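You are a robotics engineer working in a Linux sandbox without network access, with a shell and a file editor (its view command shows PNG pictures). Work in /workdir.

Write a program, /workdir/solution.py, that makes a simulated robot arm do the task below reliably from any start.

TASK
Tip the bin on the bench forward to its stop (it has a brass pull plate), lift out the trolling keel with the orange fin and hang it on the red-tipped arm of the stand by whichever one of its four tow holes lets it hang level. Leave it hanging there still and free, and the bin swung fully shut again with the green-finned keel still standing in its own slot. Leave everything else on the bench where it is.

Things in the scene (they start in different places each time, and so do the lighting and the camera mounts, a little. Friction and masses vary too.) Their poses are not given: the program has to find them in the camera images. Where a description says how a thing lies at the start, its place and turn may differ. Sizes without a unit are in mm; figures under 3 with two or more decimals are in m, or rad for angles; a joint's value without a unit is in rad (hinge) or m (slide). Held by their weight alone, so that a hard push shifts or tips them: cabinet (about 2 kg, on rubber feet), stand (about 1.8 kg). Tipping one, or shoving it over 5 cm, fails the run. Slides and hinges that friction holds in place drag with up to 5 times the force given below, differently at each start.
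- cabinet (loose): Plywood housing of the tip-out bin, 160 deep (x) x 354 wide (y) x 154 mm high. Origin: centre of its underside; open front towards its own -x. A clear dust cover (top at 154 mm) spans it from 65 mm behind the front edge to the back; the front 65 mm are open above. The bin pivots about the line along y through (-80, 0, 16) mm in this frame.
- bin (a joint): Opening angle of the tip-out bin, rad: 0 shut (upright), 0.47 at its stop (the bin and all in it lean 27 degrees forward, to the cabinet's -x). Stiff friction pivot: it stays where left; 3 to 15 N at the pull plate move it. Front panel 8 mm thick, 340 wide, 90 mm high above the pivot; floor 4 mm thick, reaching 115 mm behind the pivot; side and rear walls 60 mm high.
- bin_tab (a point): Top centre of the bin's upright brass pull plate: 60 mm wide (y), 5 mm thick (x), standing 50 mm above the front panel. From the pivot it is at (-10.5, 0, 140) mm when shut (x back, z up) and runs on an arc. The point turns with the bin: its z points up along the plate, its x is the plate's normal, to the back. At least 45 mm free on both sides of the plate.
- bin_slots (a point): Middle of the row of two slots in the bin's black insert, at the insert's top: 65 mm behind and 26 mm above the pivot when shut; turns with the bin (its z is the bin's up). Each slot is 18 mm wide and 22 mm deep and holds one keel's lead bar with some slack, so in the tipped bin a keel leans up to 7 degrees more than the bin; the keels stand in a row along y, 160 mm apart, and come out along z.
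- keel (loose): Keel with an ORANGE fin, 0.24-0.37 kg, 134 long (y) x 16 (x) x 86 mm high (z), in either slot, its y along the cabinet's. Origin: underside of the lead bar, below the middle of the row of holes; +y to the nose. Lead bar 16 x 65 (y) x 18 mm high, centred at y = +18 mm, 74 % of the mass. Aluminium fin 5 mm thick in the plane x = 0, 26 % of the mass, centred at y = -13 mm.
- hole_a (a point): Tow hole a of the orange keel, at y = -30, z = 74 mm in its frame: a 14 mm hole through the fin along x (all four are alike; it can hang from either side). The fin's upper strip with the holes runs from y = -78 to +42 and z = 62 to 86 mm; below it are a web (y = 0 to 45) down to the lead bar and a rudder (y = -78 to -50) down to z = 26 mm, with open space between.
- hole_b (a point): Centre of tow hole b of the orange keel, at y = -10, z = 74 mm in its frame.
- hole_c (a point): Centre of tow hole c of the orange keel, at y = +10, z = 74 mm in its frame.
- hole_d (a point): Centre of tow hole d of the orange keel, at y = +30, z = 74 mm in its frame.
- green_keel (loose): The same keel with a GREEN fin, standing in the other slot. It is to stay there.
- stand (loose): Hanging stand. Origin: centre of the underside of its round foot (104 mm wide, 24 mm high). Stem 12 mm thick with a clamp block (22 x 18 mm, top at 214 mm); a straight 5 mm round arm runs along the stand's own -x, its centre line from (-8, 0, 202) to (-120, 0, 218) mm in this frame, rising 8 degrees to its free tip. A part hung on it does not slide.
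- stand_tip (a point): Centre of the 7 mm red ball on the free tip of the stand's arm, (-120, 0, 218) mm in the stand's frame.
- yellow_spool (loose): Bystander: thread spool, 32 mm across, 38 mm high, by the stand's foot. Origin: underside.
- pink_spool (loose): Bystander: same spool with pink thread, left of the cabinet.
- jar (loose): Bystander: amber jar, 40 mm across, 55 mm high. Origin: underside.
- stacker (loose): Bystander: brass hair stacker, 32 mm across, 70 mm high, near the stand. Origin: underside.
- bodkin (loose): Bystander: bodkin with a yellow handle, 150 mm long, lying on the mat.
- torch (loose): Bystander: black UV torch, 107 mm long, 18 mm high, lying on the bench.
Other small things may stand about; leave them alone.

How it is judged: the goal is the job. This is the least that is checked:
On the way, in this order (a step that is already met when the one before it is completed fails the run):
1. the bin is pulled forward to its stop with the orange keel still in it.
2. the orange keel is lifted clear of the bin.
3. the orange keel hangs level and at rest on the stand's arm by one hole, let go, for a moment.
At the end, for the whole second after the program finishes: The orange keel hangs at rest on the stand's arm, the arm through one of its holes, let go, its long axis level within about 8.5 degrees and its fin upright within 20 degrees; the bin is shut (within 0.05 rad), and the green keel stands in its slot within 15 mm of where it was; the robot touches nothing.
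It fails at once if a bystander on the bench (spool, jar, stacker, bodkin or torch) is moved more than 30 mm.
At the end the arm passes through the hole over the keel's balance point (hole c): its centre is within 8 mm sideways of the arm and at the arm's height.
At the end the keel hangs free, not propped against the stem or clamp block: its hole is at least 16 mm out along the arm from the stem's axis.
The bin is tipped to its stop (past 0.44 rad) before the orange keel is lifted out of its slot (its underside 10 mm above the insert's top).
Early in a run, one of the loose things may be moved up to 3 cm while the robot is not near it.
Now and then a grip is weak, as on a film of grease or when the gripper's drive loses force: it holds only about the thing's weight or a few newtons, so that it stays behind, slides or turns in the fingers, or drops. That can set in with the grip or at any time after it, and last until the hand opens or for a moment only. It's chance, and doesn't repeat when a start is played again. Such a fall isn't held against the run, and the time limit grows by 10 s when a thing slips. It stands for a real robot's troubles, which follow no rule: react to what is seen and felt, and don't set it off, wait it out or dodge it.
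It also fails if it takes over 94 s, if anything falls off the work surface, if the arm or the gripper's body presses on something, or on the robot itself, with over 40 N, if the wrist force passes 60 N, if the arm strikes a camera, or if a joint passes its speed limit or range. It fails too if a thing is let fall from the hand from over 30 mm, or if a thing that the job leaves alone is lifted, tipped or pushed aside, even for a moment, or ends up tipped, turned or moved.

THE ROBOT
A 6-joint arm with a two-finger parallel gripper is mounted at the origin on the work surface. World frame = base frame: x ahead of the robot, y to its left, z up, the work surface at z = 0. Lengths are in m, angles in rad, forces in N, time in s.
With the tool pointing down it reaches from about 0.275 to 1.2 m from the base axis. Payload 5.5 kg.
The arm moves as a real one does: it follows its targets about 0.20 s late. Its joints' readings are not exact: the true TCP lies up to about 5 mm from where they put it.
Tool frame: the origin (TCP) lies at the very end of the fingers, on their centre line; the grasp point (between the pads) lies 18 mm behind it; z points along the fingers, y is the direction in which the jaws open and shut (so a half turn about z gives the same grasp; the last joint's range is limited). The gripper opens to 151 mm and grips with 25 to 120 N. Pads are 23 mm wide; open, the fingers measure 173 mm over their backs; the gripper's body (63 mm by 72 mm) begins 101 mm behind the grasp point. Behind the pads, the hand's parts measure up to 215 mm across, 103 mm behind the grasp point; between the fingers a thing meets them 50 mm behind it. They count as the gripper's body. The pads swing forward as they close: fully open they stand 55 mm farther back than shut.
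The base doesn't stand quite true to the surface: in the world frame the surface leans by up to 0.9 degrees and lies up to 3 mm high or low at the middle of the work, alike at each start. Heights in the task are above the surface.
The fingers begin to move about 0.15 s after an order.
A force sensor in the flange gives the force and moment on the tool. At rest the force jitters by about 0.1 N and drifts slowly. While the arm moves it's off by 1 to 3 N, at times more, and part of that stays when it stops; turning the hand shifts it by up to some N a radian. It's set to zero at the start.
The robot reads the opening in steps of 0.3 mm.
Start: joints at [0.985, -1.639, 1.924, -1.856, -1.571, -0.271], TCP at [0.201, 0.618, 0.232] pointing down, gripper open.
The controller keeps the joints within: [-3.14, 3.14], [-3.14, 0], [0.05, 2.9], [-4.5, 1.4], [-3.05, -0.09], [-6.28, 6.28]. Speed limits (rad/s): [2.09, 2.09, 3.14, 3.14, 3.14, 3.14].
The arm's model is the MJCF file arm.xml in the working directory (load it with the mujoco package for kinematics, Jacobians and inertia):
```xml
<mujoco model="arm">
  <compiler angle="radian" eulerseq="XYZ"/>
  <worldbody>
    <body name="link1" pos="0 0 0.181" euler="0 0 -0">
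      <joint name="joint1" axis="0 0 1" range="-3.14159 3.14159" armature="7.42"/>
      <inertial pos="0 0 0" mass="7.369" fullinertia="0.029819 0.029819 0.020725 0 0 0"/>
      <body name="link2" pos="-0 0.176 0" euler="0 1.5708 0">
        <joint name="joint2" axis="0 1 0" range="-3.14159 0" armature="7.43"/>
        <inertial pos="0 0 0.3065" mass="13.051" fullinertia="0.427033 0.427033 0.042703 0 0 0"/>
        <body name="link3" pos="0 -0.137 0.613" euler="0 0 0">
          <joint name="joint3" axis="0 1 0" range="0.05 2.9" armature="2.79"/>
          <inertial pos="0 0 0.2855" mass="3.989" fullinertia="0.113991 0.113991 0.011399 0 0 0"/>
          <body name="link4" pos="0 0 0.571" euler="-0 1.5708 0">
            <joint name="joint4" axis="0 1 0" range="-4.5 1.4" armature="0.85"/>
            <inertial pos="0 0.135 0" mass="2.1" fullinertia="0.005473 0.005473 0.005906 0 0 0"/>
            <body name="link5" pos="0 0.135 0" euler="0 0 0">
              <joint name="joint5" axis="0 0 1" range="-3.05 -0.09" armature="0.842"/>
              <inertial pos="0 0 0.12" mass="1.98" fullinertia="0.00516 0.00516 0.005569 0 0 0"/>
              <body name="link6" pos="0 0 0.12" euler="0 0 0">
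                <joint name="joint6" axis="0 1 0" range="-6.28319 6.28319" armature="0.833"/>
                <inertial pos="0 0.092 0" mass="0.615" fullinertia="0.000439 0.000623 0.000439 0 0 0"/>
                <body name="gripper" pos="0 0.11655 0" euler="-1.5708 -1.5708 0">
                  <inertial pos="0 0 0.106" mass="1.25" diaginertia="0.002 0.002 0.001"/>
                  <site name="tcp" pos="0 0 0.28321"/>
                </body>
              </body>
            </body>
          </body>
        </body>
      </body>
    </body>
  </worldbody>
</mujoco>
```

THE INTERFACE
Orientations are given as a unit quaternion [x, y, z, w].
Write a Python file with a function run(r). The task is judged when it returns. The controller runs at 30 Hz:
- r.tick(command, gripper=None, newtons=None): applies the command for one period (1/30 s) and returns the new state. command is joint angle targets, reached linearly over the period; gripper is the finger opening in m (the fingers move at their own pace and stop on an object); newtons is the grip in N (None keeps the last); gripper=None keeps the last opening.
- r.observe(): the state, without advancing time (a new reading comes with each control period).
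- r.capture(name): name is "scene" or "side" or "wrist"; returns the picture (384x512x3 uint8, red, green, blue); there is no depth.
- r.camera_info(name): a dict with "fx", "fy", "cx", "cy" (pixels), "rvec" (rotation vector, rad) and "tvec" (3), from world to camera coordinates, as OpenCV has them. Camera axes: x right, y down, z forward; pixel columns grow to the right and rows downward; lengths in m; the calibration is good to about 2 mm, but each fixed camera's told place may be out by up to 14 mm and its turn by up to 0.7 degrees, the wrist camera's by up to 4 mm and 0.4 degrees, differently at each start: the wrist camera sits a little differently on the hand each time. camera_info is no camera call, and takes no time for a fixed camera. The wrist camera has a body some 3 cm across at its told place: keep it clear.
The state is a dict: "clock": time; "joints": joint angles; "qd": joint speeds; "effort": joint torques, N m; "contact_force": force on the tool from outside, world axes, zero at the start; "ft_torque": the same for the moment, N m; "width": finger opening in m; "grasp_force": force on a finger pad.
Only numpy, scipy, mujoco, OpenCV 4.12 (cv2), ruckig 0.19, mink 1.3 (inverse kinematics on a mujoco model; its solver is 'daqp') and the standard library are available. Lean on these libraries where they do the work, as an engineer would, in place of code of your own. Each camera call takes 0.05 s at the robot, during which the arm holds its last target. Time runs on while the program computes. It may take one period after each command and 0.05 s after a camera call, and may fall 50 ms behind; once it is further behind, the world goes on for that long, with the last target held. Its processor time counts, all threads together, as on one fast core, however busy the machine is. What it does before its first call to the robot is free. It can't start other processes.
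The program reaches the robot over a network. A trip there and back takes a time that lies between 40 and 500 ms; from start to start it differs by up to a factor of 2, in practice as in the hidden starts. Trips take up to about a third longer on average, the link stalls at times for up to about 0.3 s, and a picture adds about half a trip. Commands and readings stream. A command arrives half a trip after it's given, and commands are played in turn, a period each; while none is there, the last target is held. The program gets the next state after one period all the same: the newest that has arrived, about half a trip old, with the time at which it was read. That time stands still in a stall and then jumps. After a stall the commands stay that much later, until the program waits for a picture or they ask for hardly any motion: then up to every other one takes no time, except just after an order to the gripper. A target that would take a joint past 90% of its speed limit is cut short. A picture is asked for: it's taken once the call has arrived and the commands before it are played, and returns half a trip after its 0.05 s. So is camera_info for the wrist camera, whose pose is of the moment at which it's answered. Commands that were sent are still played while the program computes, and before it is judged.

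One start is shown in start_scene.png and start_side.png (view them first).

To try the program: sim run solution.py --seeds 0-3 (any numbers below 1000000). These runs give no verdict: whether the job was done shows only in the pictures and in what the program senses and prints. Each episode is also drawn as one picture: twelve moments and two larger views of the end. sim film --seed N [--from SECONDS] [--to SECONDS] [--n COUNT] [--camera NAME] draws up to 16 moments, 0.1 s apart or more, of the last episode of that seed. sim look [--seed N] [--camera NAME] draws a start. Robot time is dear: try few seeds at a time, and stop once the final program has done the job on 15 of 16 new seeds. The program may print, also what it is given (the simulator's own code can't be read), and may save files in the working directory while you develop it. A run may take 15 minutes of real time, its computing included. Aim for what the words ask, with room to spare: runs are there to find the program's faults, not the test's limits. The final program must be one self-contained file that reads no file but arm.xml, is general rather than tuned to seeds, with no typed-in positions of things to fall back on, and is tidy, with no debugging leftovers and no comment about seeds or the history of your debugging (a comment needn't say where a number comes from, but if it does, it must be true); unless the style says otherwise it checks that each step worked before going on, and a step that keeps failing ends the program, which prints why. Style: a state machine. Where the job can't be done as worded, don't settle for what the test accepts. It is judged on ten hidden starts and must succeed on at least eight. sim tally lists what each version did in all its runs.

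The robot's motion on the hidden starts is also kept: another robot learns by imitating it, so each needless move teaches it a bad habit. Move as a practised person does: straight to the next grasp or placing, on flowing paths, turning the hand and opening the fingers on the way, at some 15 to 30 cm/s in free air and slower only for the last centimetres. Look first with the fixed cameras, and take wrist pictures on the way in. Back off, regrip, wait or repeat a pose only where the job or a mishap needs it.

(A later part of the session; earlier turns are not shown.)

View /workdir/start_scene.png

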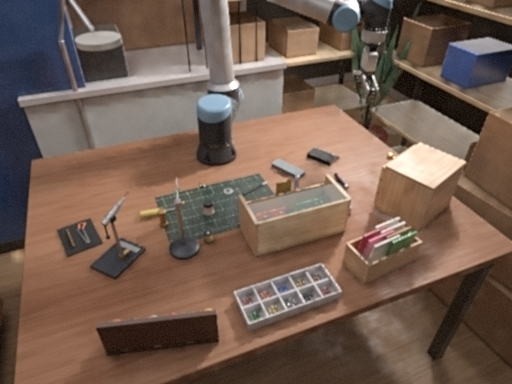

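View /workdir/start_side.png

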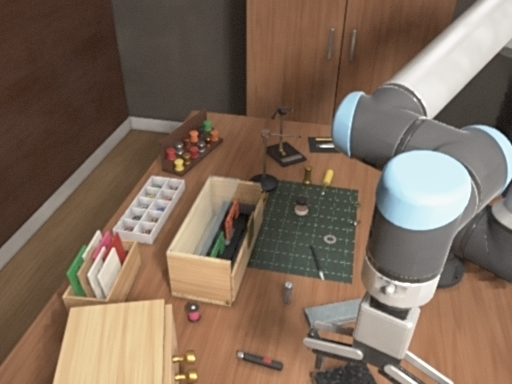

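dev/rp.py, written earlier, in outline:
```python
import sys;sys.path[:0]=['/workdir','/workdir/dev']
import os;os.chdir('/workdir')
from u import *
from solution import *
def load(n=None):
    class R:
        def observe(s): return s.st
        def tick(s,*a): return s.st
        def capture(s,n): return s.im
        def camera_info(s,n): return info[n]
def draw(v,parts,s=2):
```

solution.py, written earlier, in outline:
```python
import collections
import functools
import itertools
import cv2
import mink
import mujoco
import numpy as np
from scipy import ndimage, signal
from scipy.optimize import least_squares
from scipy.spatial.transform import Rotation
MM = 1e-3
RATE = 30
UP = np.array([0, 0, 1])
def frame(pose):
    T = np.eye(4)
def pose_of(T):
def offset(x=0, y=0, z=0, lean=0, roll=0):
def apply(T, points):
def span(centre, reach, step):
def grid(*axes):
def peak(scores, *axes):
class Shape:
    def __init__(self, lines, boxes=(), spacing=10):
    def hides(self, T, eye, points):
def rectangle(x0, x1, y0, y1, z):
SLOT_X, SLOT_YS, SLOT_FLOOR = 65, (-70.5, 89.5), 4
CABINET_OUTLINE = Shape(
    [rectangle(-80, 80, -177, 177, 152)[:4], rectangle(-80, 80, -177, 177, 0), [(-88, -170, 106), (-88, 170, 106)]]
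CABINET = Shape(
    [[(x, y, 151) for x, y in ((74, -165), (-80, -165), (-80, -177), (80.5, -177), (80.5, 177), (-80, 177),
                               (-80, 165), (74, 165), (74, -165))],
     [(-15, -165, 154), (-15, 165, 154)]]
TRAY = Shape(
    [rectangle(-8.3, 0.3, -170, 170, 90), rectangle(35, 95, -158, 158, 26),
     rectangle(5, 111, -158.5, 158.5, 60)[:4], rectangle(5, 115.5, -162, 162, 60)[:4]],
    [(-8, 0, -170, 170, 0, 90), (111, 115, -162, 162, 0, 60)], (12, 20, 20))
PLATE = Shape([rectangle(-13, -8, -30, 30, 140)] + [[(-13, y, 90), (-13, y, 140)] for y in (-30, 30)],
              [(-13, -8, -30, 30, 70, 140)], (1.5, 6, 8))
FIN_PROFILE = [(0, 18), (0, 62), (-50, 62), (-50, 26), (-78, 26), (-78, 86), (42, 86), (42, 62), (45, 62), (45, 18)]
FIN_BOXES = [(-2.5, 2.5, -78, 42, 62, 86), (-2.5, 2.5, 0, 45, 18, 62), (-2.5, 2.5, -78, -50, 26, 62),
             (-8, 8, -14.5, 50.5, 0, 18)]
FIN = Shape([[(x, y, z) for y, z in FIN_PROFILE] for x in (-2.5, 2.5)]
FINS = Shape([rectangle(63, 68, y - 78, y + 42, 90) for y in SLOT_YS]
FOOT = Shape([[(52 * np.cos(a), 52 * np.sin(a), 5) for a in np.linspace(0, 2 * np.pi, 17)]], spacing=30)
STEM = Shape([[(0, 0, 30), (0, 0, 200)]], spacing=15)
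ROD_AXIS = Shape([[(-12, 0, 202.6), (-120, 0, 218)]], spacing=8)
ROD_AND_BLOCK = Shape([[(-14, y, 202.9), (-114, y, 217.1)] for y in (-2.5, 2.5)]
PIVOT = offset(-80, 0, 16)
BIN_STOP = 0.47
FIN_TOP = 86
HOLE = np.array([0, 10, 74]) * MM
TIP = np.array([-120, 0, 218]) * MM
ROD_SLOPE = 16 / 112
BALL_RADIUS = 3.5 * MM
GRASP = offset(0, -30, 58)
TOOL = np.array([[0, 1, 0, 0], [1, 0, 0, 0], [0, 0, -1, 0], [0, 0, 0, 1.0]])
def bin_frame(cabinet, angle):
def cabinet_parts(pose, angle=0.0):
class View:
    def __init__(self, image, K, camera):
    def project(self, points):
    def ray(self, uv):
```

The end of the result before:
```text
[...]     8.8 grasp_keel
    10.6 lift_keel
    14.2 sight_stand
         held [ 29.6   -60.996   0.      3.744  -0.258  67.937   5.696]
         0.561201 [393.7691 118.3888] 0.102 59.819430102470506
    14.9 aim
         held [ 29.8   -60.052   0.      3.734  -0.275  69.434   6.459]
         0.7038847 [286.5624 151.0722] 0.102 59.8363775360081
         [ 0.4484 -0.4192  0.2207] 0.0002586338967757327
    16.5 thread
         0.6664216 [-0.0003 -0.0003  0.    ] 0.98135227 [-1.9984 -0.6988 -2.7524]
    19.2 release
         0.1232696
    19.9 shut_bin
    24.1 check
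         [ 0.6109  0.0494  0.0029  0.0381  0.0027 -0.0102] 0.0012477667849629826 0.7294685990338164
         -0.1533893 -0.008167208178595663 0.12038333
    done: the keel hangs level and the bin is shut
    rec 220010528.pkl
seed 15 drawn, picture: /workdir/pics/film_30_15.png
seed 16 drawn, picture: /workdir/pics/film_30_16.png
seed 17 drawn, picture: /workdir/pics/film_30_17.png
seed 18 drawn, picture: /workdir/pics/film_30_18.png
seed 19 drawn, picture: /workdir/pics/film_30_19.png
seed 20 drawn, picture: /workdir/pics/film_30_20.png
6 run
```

```bash
cd /workdir/dev; python - <<'E'
from rp import *
log,W,F,b=load('219990216')
trace(log,b,9.5,12.5,3)
trace(log,b,14.4,19,3)
ims=[]
for v in (W[2],W[3],W[5]):
    held,_=measure_held(v,v.hand)
    im=draw(v,[(FIN,v.hand@held)],4)
    raw=draw(v,[],4)
    ims+= [raw[300:1300,850:1200],im[300:1300,850:1200]]
mont(ims,6,'dev/m1.png')
E
```

View /workdir/dev/m1.png

```text
9.50 [548.   50.8 105.3] [542.8  50.8 115.4] [ 1.1 -0.2  0.2] [0.08 1.32 0.03] 25.9 0.0
9.60 [548.   50.8 105.3] [545.7  50.9 109.6] [1.8 0.3 0.8] [0.05 1.33 0.03] 25.9 0.0
9.70 [548.   50.8 105.3] [547.1  50.9 106.8] [0.7 0.1 0.9] [0.05 1.34 0.01] 25.9 0.0
9.80 [548.   50.8 105.3] [547.7  50.8 105.8] [1.5 0.5 0.6] [0.04 1.32 0.03] 21.0 0.0
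9.90 [548.   50.8 105.3] [547.9  50.9 105.5] [-1.6  0.3  3.8] [-0.05  1.89 -0.06] 5.2 3.4
10.00 [548.   50.8 105.3] [548.5  50.8 106. ] [-0.2  0.2  6.9] [0.13 0.71 0.06] 2.2 56.5
10.10 [547.9  50.8 105.6] [548.6  50.7 106. ] [-0.6  0.5  7.7] [0.16 0.82 0.08] 2.2 56.6
10.19 [546.8  50.9 107.7] [548.6  50.7 106. ] [-0.6  0.2  8.1] [0.17 0.85 0.05] 2.2 56.6
10.30 [544.4  51.  112.8] [548.5  50.7 106.1] [1.8 0.4 4.6] [0.33 0.44 0.15] 2.2 56.4
10.39 [540.8  51.2 120. ] [547.9  50.9 106.4] [ 7.2  1.  -2.9] [ 0.23 -0.32  0.06] 2.2 56.6
10.49 [536.   51.5 129.9] [546.7  50.9 108.6] [ 7.4  0.3 -2.6] [-0.17 -0.46 -0.13] 2.2 56.7
10.60 [529.   51.9 144.1] [544.2  51.  113.6] [ 7.  -0.4 -2.7] [-0.16 -0.18 -0.13] 2.2 56.8
10.70 [520.6  52.2 161.4] [540.7  51.2 120.6] [ 7.  -0.6 -3.2] [-0.15  0.06 -0.1 ] 2.2 56.8
10.80 [512.6  52.  179.3] [535.7  51.6 130.7] [ 4.1 -0.8 -3.9] [-0.69  0.81 -0.43] 2.2 53.8
10.90 [505.5  50.8 197.1] [528.8  51.8 143.8] [ 1.1  0.4 -1.9] [-0.09  1.93  0.02] 2.2 54.1
11.00 [499.3  48.7 214.8] [521.3  51.9 159.7] [ 1.3  0.4 -3.7] [-0.    2.06  0.08] 2.2 54.2
11.10 [493.1  45.6 231.7] [513.9  51.5 176.6] [ 0.3 -1.1 -3.7] [-0.01  2.01  0.05] 2.2 54.2
11.20 [486.2  36.6 243.5] [507.2  50.3 193.9] [ 0.1  2.2 -2.4] [-0.02  1.75  0.05] 2.2 54.2
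11.30 [478.1  18.5 247.2] [500.9  48.2 211.5] [ 1.5  0.1 -3.9] [0.02 1.32 0.07] 2.2 54.1
11.40 [469.3  -5.7 245.5] [494.6  43.6 227.4] [ 2.7  2.7 -3.2] [0.17 0.87 0.09] 2.2 54.1
11.50 [460.3 -31.1 242.9] [487.5  33.4 238.4] [ 3.2  2.4 -3.2] [0.27 0.59 0.09] 2.2 54.1
11.60 [451.3 -56.4 240.3] [479.4  16.2 243.3] [ 1.6  0.8 -2.5] [0.17 0.52 0.06] 2.2 54.1
11.70 [442.3 -81.7 237.6] [470.7  -5.6 243.7] [ 2.3  0.2 -3. ] [-0.01  0.46  0.04] 2.2 54.1
11.80 [ 433.3 -107.   235. ] [461.8 -29.7 242.2] [ 1.7  1.1 -3.4] [-0.06  0.45  0.03] 2.2 54.1
11.89 [ 424.3 -132.4  232.4] [453.5 -52.4 240.2] [ 1.5  1.4 -1.5] [-0.1   0.39  0.04] 2.2 54.1
11.99 [ 415.3 -157.7  229.8] [444.6 -77.5 237.7] [ 0.5  0.5 -3.4] [-0.11  0.35  0.02] 2.2 54.1
12.10 [ 406.3 -183.   227.1] [ 434.9 -104.8  234.9] [ 2.   1.7 -3.5] [-0.12  0.27  0.02] 2.2 54.1
12.20 [ 397.5 -207.7  224.6] [ 425.9 -130.   232.4] [-0.3  0.2 -3. ] [-0.13  0.23  0.02] 2.2 54.1
12.30 [ 390.5 -227.4  222.5] [ 417.  -155.3  229.7] [ 0.9  0.9 -3.4] [-0.11  0.17  0.02] 2.2 54.1
12.39 [ 387.1 -237.3  221.5] [ 408.8 -178.3  227.4] [-0.2 -1.6 -2.5] [-0.21  0.12  0.02] 2.2 54.1
12.50 [ 386.3 -239.3  221.3] [ 399.7 -203.7  224.8] [ 0.2 -2.3 -2.8] [-0.4   0.12  0.02] 2.2 54.1
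14.71 [ 444.9 -245.1  212.4] [ 444.7 -245.   212.1] [ 0.6  0.2 -3.2] [-0.14 -0.01  0.04] 2.2 54.1
14.81 [ 445.6 -245.   212.1] [ 444.7 -244.9  212.1] [ 0.5  0.6 -3.3] [-0.15 -0.01  0.01] 2.2 54.1
14.91 [ 447.7 -244.8  211.4] [ 444.7 -245.   212.1] [ 0.5  0.4 -3.1] [-0.13 -0.01  0.02] 2.2 54.1
15.01 [ 451.1 -244.4  210.2] [ 445.  -244.9  212. ] [ 0.6  0.7 -3.4] [-0.13  0.04  0.02] 2.2 54.1
15.11 [ 454.8 -244.   208.9] [ 446.  -244.7  211.6] [ 0.4  0.6 -3.3] [-0.16  0.03  0.02] 2.2 54.1
15.21 [ 458.1 -243.7  207.9] [ 448.2 -244.5  210.9] [ 0.3 -0.  -3.1] [-0.22  0.    0.02] 2.2 54.1
15.30 [ 460.7 -243.5  207.3] [ 451.  -244.2  209.9] [ 1.2  1.  -3.3] [-0.3  -0.01  0.03] 2.2 54.1
15.40 [ 463.  -243.5  207. ] [ 454.3 -243.9  208.8] [-0.1 -0.2 -3. ] [-0.41 -0.01  0.02] 2.2 54.1
15.50 [ 465.2 -243.5  206.7] [ 457.4 -243.7  207.9] [ 0.6 -0.4 -2.8] [-0.48 -0.03  0.01] 2.2 54.1
15.60 [ 467.4 -243.5  206.4] [ 460.1 -243.5  207.3] [ 0.9  0.4 -3.3] [-0.5  -0.04  0.03] 2.2 54.1
15.71 [ 469.5 -243.5  206. ] [ 462.6 -243.4  206.8] [-2.1 -0.1 -1.1] [-0.21  1.19  0.27] 2.2 54.4
15.81 [ 470.3 -243.5  205.9] [ 464.7 -243.4  206.5] [-3.   0.6  0.2] [-0.21  1.35  0.3 ] 2.2 54.6
15.90 [ 470.3 -243.5  205.9] [ 466.8 -243.5  206.3] [-2.9  0.5  1.5] [-0.17  1.47  0.31] 2.2 54.6
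16.01 [ 470.3 -243.5  205.9] [ 468.7 -243.5  206.1] [-2.8  0.3  1.5] [-0.13  1.38  0.3 ] 2.2 54.7
16.11 [ 470.3 -243.5  205.9] [ 469.5 -243.5  206. ] [-2.7  0.1  1.6] [-0.12  1.46  0.31] 2.2 54.7
16.20 [ 470.3 -243.5  205.9] [ 469.8 -243.5  205.9] [-3.4  0.3  2.2] [-0.11  1.49  0.33] 2.2 54.7
16.31 [ 470.3 -243.5  206. ] [ 469.9 -243.4  205.9] [-3.2  0.1  2.1] [-0.09  1.5   0.34] 2.2 54.7
16.40 [ 470.3 -243.5  206.1] [ 470.  -243.5  205.9] [-3.2  0.3  2. ] [-0.11  1.52  0.34] 2.2 54.7
16.51 [ 470.3 -243.5  206.7] [ 470.  -243.5  205.9] [-3.2  0.2  2.1] [-0.11  1.52  0.34] 2.2 54.7
16.61 [ 470.3 -243.5  207.6] [ 470.  -243.5  206. ] [-2.8  0.1  1.5] [-0.19  1.48  0.34] 2.2 54.7
16.71 [ 470.3 -243.5  208.6] [ 470.  -243.4  206.2] [-2.4 -0.3  0.2] [-0.41  1.31  0.3 ] 2.2 54.6
16.81 [ 470.3 -243.5  209.6] [ 469.9 -243.4  206.7] [-2.   0.3 -1.6] [-0.38  1.03  0.23] 2.2 54.4
16.90 [ 470.3 -243.5  210.3] [ 470.  -243.3  207.4] [-0.4 -0.1 -2.1] [-0.38  0.41  0.11] 2.2 54.3
17.01 [ 470.  -243.5  210.3] [ 470.1 -243.3  208.4] [ 0.8  0.5 -3.5] [-0.52 -0.03  0.03] 2.2 54.2
17.11 [ 469.8 -243.5  210.3] [ 470.1 -243.3  209.3] [ 1.1  0.4 -3.5] [-0.49 -0.01  0.01] 2.2 54.2
17.21 [ 469.8 -243.5  210.3] [ 470.  -243.4  209.8] [ 1.   0.3 -3.5] [-0.49 -0.04  0.02] 2.2 54.2
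17.31 [ 469.8 -243.5  210.3] [ 469.8 -243.3  209.9] [ 1.   0.4 -3.7] [-0.51 -0.02  0.03] 2.2 54.2
17.41 [ 469.8 -243.5  210.3] [ 469.7 -243.4  210.1] [ 0.9  0.3 -3.7] [-0.5  -0.04  0.02] 2.2 54.2
17.51 [ 469.8 -243.5  210.3] [ 469.6 -243.3  210.1] [ 0.9  0.2 -3.6] [-0.51 -0.04  0.01] 2.2 54.2
17.61 [ 469.7 -243.5  210.3] [ 469.6 -243.3  210.1] [ 1.   0.3 -3.3] [-0.48 -0.02  0.02] 2.2 54.2
17.71 [ 469.3 -243.5  210.4] [ 469.6 -243.3  210.1] [ 1.1  0.2 -3.5] [-0.51 -0.04  0.02] 2.2 54.2
17.81 [ 467.9 -243.5  210.6] [ 469.6 -243.3  210.1] [ 1.   0.2 -3.4] [-0.51 -0.05  0.04] 2.2 54.2
17.91 [ 465.6 -243.5  210.9] [ 469.4 -243.3  210.1] [ 1.2  0.3 -3.4] [-0.51 -0.06  0.03] 2.2 54.2
18.01 [ 463.2 -243.5  211.3] [ 468.8 -243.3  210.2] [ 1.1  0.1 -3.8] [-0.5  -0.08  0.02] 2.2 54.2
18.11 [ 460.7 -243.5  211.6] [ 467.4 -243.3  210.4] [ 0.8  0.2 -3.1] [-0.49 -0.07  0.02] 2.2 54.2
18.21 [ 458.2 -243.5  212. ] [ 465.4 -243.3  210.7] [ 1.5  0.3 -3.6] [-0.51 -0.06  0.03] 2.2 54.2
18.31 [ 455.7 -243.5  212.3] [ 463.2 -243.4  211. ] [ 1.4  0.3 -3.6] [-0.51 -0.07  0.03] 2.2 54.2
18.41 [ 453.3 -243.6  212.7] [ 460.8 -243.3  211.3] [ 2.   0.1 -2.7] [-0.5  -0.06  0.02] 2.2 54.2
18.51 [ 451.  -243.6  213. ] [ 458.3 -243.4  211.7] [ 0.7  0.2 -3.6] [-0.49 -0.05  0.03] 2.2 54.2
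18.61 [ 449.4 -243.6  213.3] [ 455.8 -243.4  212.1] [ 2.2 -0.3 -2.9] [-0.51 -0.03  0.02] 2.2 54.2
18.70 [ 448.8 -243.6  213.3] [ 453.6 -243.4  212.4] [ 1.3  0.  -3. ] [-0.49 -0.04  0.03] 2.2 54.2
18.81 [ 448.7 -243.6  213.4] [ 451.3 -243.4  212.7] [ 0.6  0.1 -3.2] [-0.49 -0.01  0.04] 2.2 54.2
18.91 [ 448.2 -243.7  213.4] [ 449.8 -243.5  212.9] [ 0.5  0.3 -3. ] [-0.49 -0.02  0.03] 2.2 54.2
     held [ 26.8   -64.336  -0.08    3.053  -3.47   73.409   5.407]
     held [ 27.    -64.34   -0.08    3.192  -3.219  74.686   5.023]
     held [ 27.    -65.947  -0.08    3.425  -3.167  73.833   5.501]
```

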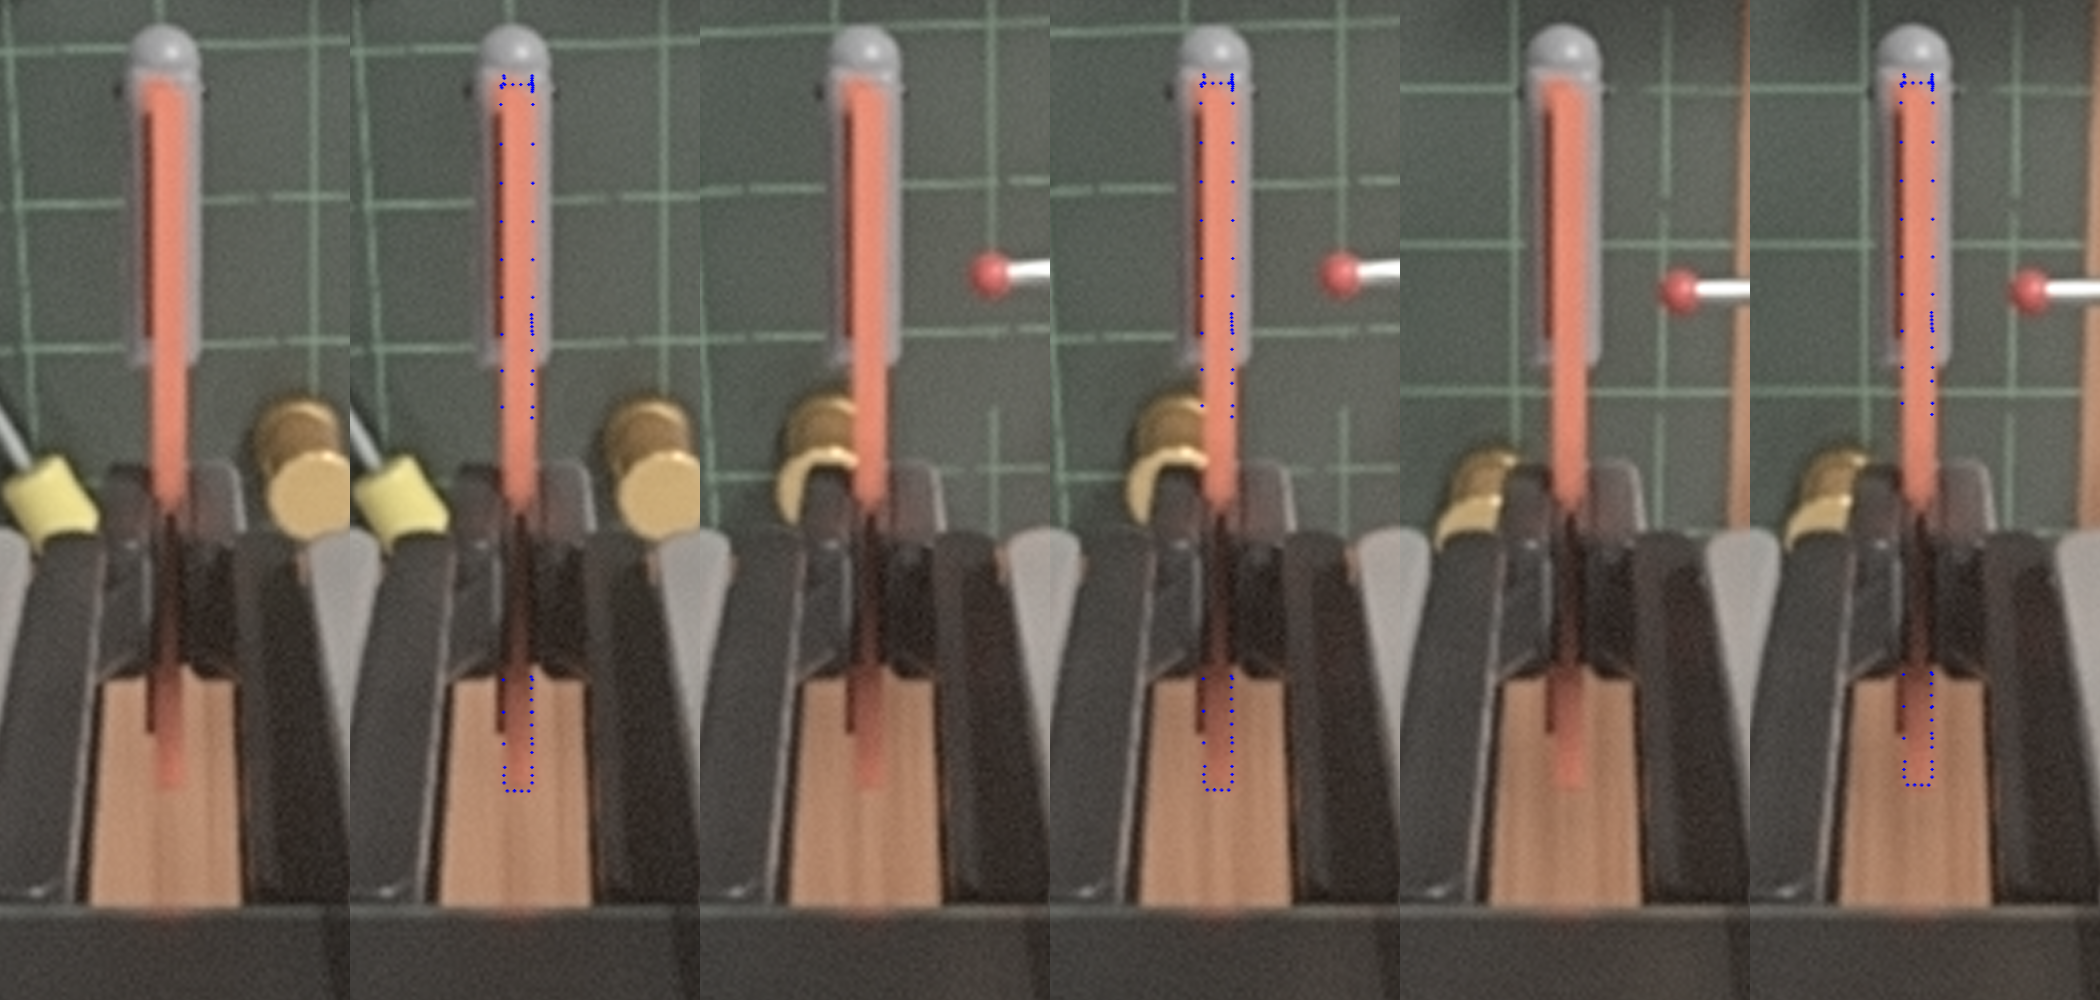

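```bash
cd /workdir/dev; python - <<'E'
from rp import *
import solution
log,W,F,b=load('219990216')
S=[]
for v in W[2:7]:
    sc,uv,yaw=find_tip(v,np.array([.47,-.2,.22]),0,0.03); S.append((v,uv))
    print(v.st['clock'],pose_of(v.hand),v.st['qd'],uv,v.at_height(uv,0.221),sc)
ims=[]
for v,uv in S:
    u,w=np.int32(uv);c=cv2.resize(v.image[w-15:w+16,u-15:u+16,::-1].astype(np.uint8),None,fx=10,fy=10,interpolation=cv2.INTER_CUBIC)
    cv2.circle(c,tuple(np.int32((uv-[u-15,w-15]+.5)*10)),int(10*v.K[0,0]*.0035/(v.eye[2]-.221)),(255,0,0),1);ims.append(c)
mont(ims,5,'dev/m1.png')
for i,e in enumerate(log):
    if e[0]=='cap' and e[1]=='wrist' and i>10:
        print([ (x[0],round(x[-1]['clock'],2),np.abs(x[-1]['qd'][:3]).max().round(4)) for x in log[i-2:i+5] if x[0] in('tick','obs')])
for n in range(-6,0):
    log,W,F,b=load(n)
    T=[e for e in log if e[0]=='tick']
    i=next(k for k,e in enumerate(T) if e[2]==0)
    R=offset(lean=.46)[:3,:3]
    print(np.array([(T[k][3]['contact_force']-T[i+6][3]['contact_force']+[0,0,3])@R for k in range(i+18,i+50,3)])[:,[0,2]].T.round(1))
E
```

View /workdir/dev/m1.png

```text
13.1583 [ 0.3862 -0.2391  0.221  -0.03   -0.0004  0.0004] [-0.0016  0.0001 -0.0002  0.0005 -0.0013 -0.001 ] [366.4528 147.0784] [ 0.4671 -0.2015  0.221 ] 0.60677767
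14.5833 [ 0.4446 -0.2449  0.2121 -0.03   -0.0004  0.0004] [ 0.0004  0.0003 -0.0004 -0.0002 -0.0001  0.0002] [286.2736 142.4821] [ 0.4679 -0.2008  0.221 ] 0.7736543
20.525 [ 0.3685 -0.2637  0.2249  0.006  -0.0003  0.0804] [-0.0002 -0.0011  0.0005  0.0014  0.0003 -0.0008] [404.1803 114.6612] [ 0.4755 -0.2007  0.221 ] 0.56417936
22.1833 [ 0.4552 -0.2423  0.208   0.006  -0.0004  0.0804] [ 0.0001  0.0001 -0.0006 -0.0003  0.001   0.0011] [281.7188 146.9335] [ 0.4739 -0.2012  0.221 ] 0.7637155
24.8 [ 0.5042 -0.2423  0.2069  0.018  -0.      0.0775] [ 0.0007  0.0001 -0.0007  0.0002 -0.0003  0.001 ] [208.0444 146.188 ] [ 0.4725 -0.2012  0.221 ] 0.6514496
[('tick', 3.62, np.float64(0.0463)), ('tick', 3.65, np.float64(0.0335)), ('obs', 3.86, np.float64(0.0032)), ('tick', 4.08, np.float64(0.0004)), ('tick', 4.12, np.float64(0.0008)), ('tick', 4.15, np.float64(0.0003))]
[('tick', 7.98, np.float64(0.094)), ('tick', 8.01, np.float64(0.0729)), ('obs', 8.23, np.float64(0.0067)), ('tick', 8.43, np.float64(0.0013)), ('tick', 8.47, np.float64(0.0007)), ('tick', 8.5, np.float64(0.0012))]
[('tick', 12.9, np.float64(0.0178)), ('tick', 12.93, np.float64(0.0133)), ('obs', 13.16, np.float64(0.0016)), ('tick', 13.18, np.float64(0.0008)), ('tick', 13.22, np.float64(0.0007)), ('tick', 13.26, np.float64(0.0006))]
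[('tick', 14.32, np.float64(0.0123)), ('tick', 14.36, np.float64(0.009)), ('obs', 14.58, np.float64(0.0004)), ('tick', 14.68, np.float64(0.0004)), ('tick', 14.71, np.float64(0.0008)), ('tick', 14.74, np.float64(0.0006))]
[('tick', 20.27, np.float64(0.0108)), ('tick', 20.31, np.float64(0.0067)), ('obs', 20.52, np.float64(0.0011)), ('tick', 20.56, np.float64(0.0003)), ('tick', 20.58, np.float64(0.0006)), ('tick', 20.62, np.float64(0.0003))]
[('tick', 21.93, np.float64(0.0093)), ('tick', 21.96, np.float64(0.0063)), ('obs', 22.18, np.float64(0.0006)), ('tick', 22.28, np.float64(0.0008)), ('tick', 22.32, np.float64(0.0002)), ('tick', 22.35, np.float64(0.0008))]
[('tick', 24.55, np.float64(0.0059)), ('tick', 24.58, np.float64(0.0044)), ('obs', 24.8, np.float64(0.0007)), ('tick', 24.83, np.float64(0.001)), ('tick', 24.87, np.float64(0.0005)), ('tick', 24.9, np.float64(0.0005))]
[('tick', 25.2, np.float64(0.0005)), ('tick', 25.23, np.float64(0.0007)), ('obs', 25.45, np.float64(0.0005)), ('tick', 25.48, np.float64(0.0008)), ('tick', 25.51, np.float64(0.0006)), ('tick', 25.55, np.float64(0.0004))]
[('tick', 30.71, np.float64(0.054)), ('tick', 30.75, np.float64(0.0356)), ('obs', 30.98, np.float64(0.0035))]
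[[ 0.7  0.9  1.6  2.8  3.1  3.   2.7  0.2  0.1  0.3  0.3]
 [11.1 11.   7.1 -1.  -0.9 -1.1 -1.6 -1.1  0.5  1.3 -0.1]]
[[ 0.9  1.1  2.1  3.8  3.9  3.2  2.7  1.3  0.1 -1.1 -0.8]
 [10.6 10.6  2.2 -3.4 -3.8 -3.3 -3.2 -2.5 -2.6 -1.3 -0.7]]
[[ 1.8  1.7  1.4  2.1  3.8  3.9  4.3  3.5 -1.   0.9  0.6]
 [11.1 11.1 11.1  7.6 -2.5 -2.9 -1.7 -2.1 -1.6  0.8  0.3]]
[[ 3.1  2.9  4.8  5.6  5.7  5.3  4.8  1.   0.2 -1.3 -1.2]
 [ 9.9  9.9  2.2 -3.3 -3.2 -2.7 -2.6  0.5  0.2 -1.3  0.9]]
[[ 2.4  2.5  2.8  4.6  5.2  5.6  4.1  3.4  0.6  0.  -1.2]
 [ 9.8 10.   8.6 -3.3 -4.  -3.3 -3.  -2.  -0.4  1.   0. ]]
[[ 0.   0.   0.4  1.9  1.7  1.9  2.1 -0.7 -0.9 -1.3 -0.2]
 [ 9.6  9.7  7.5 -1.5 -1.7 -2.7 -2.9 -0.9 -0.9 -0.3  0.9]]
```

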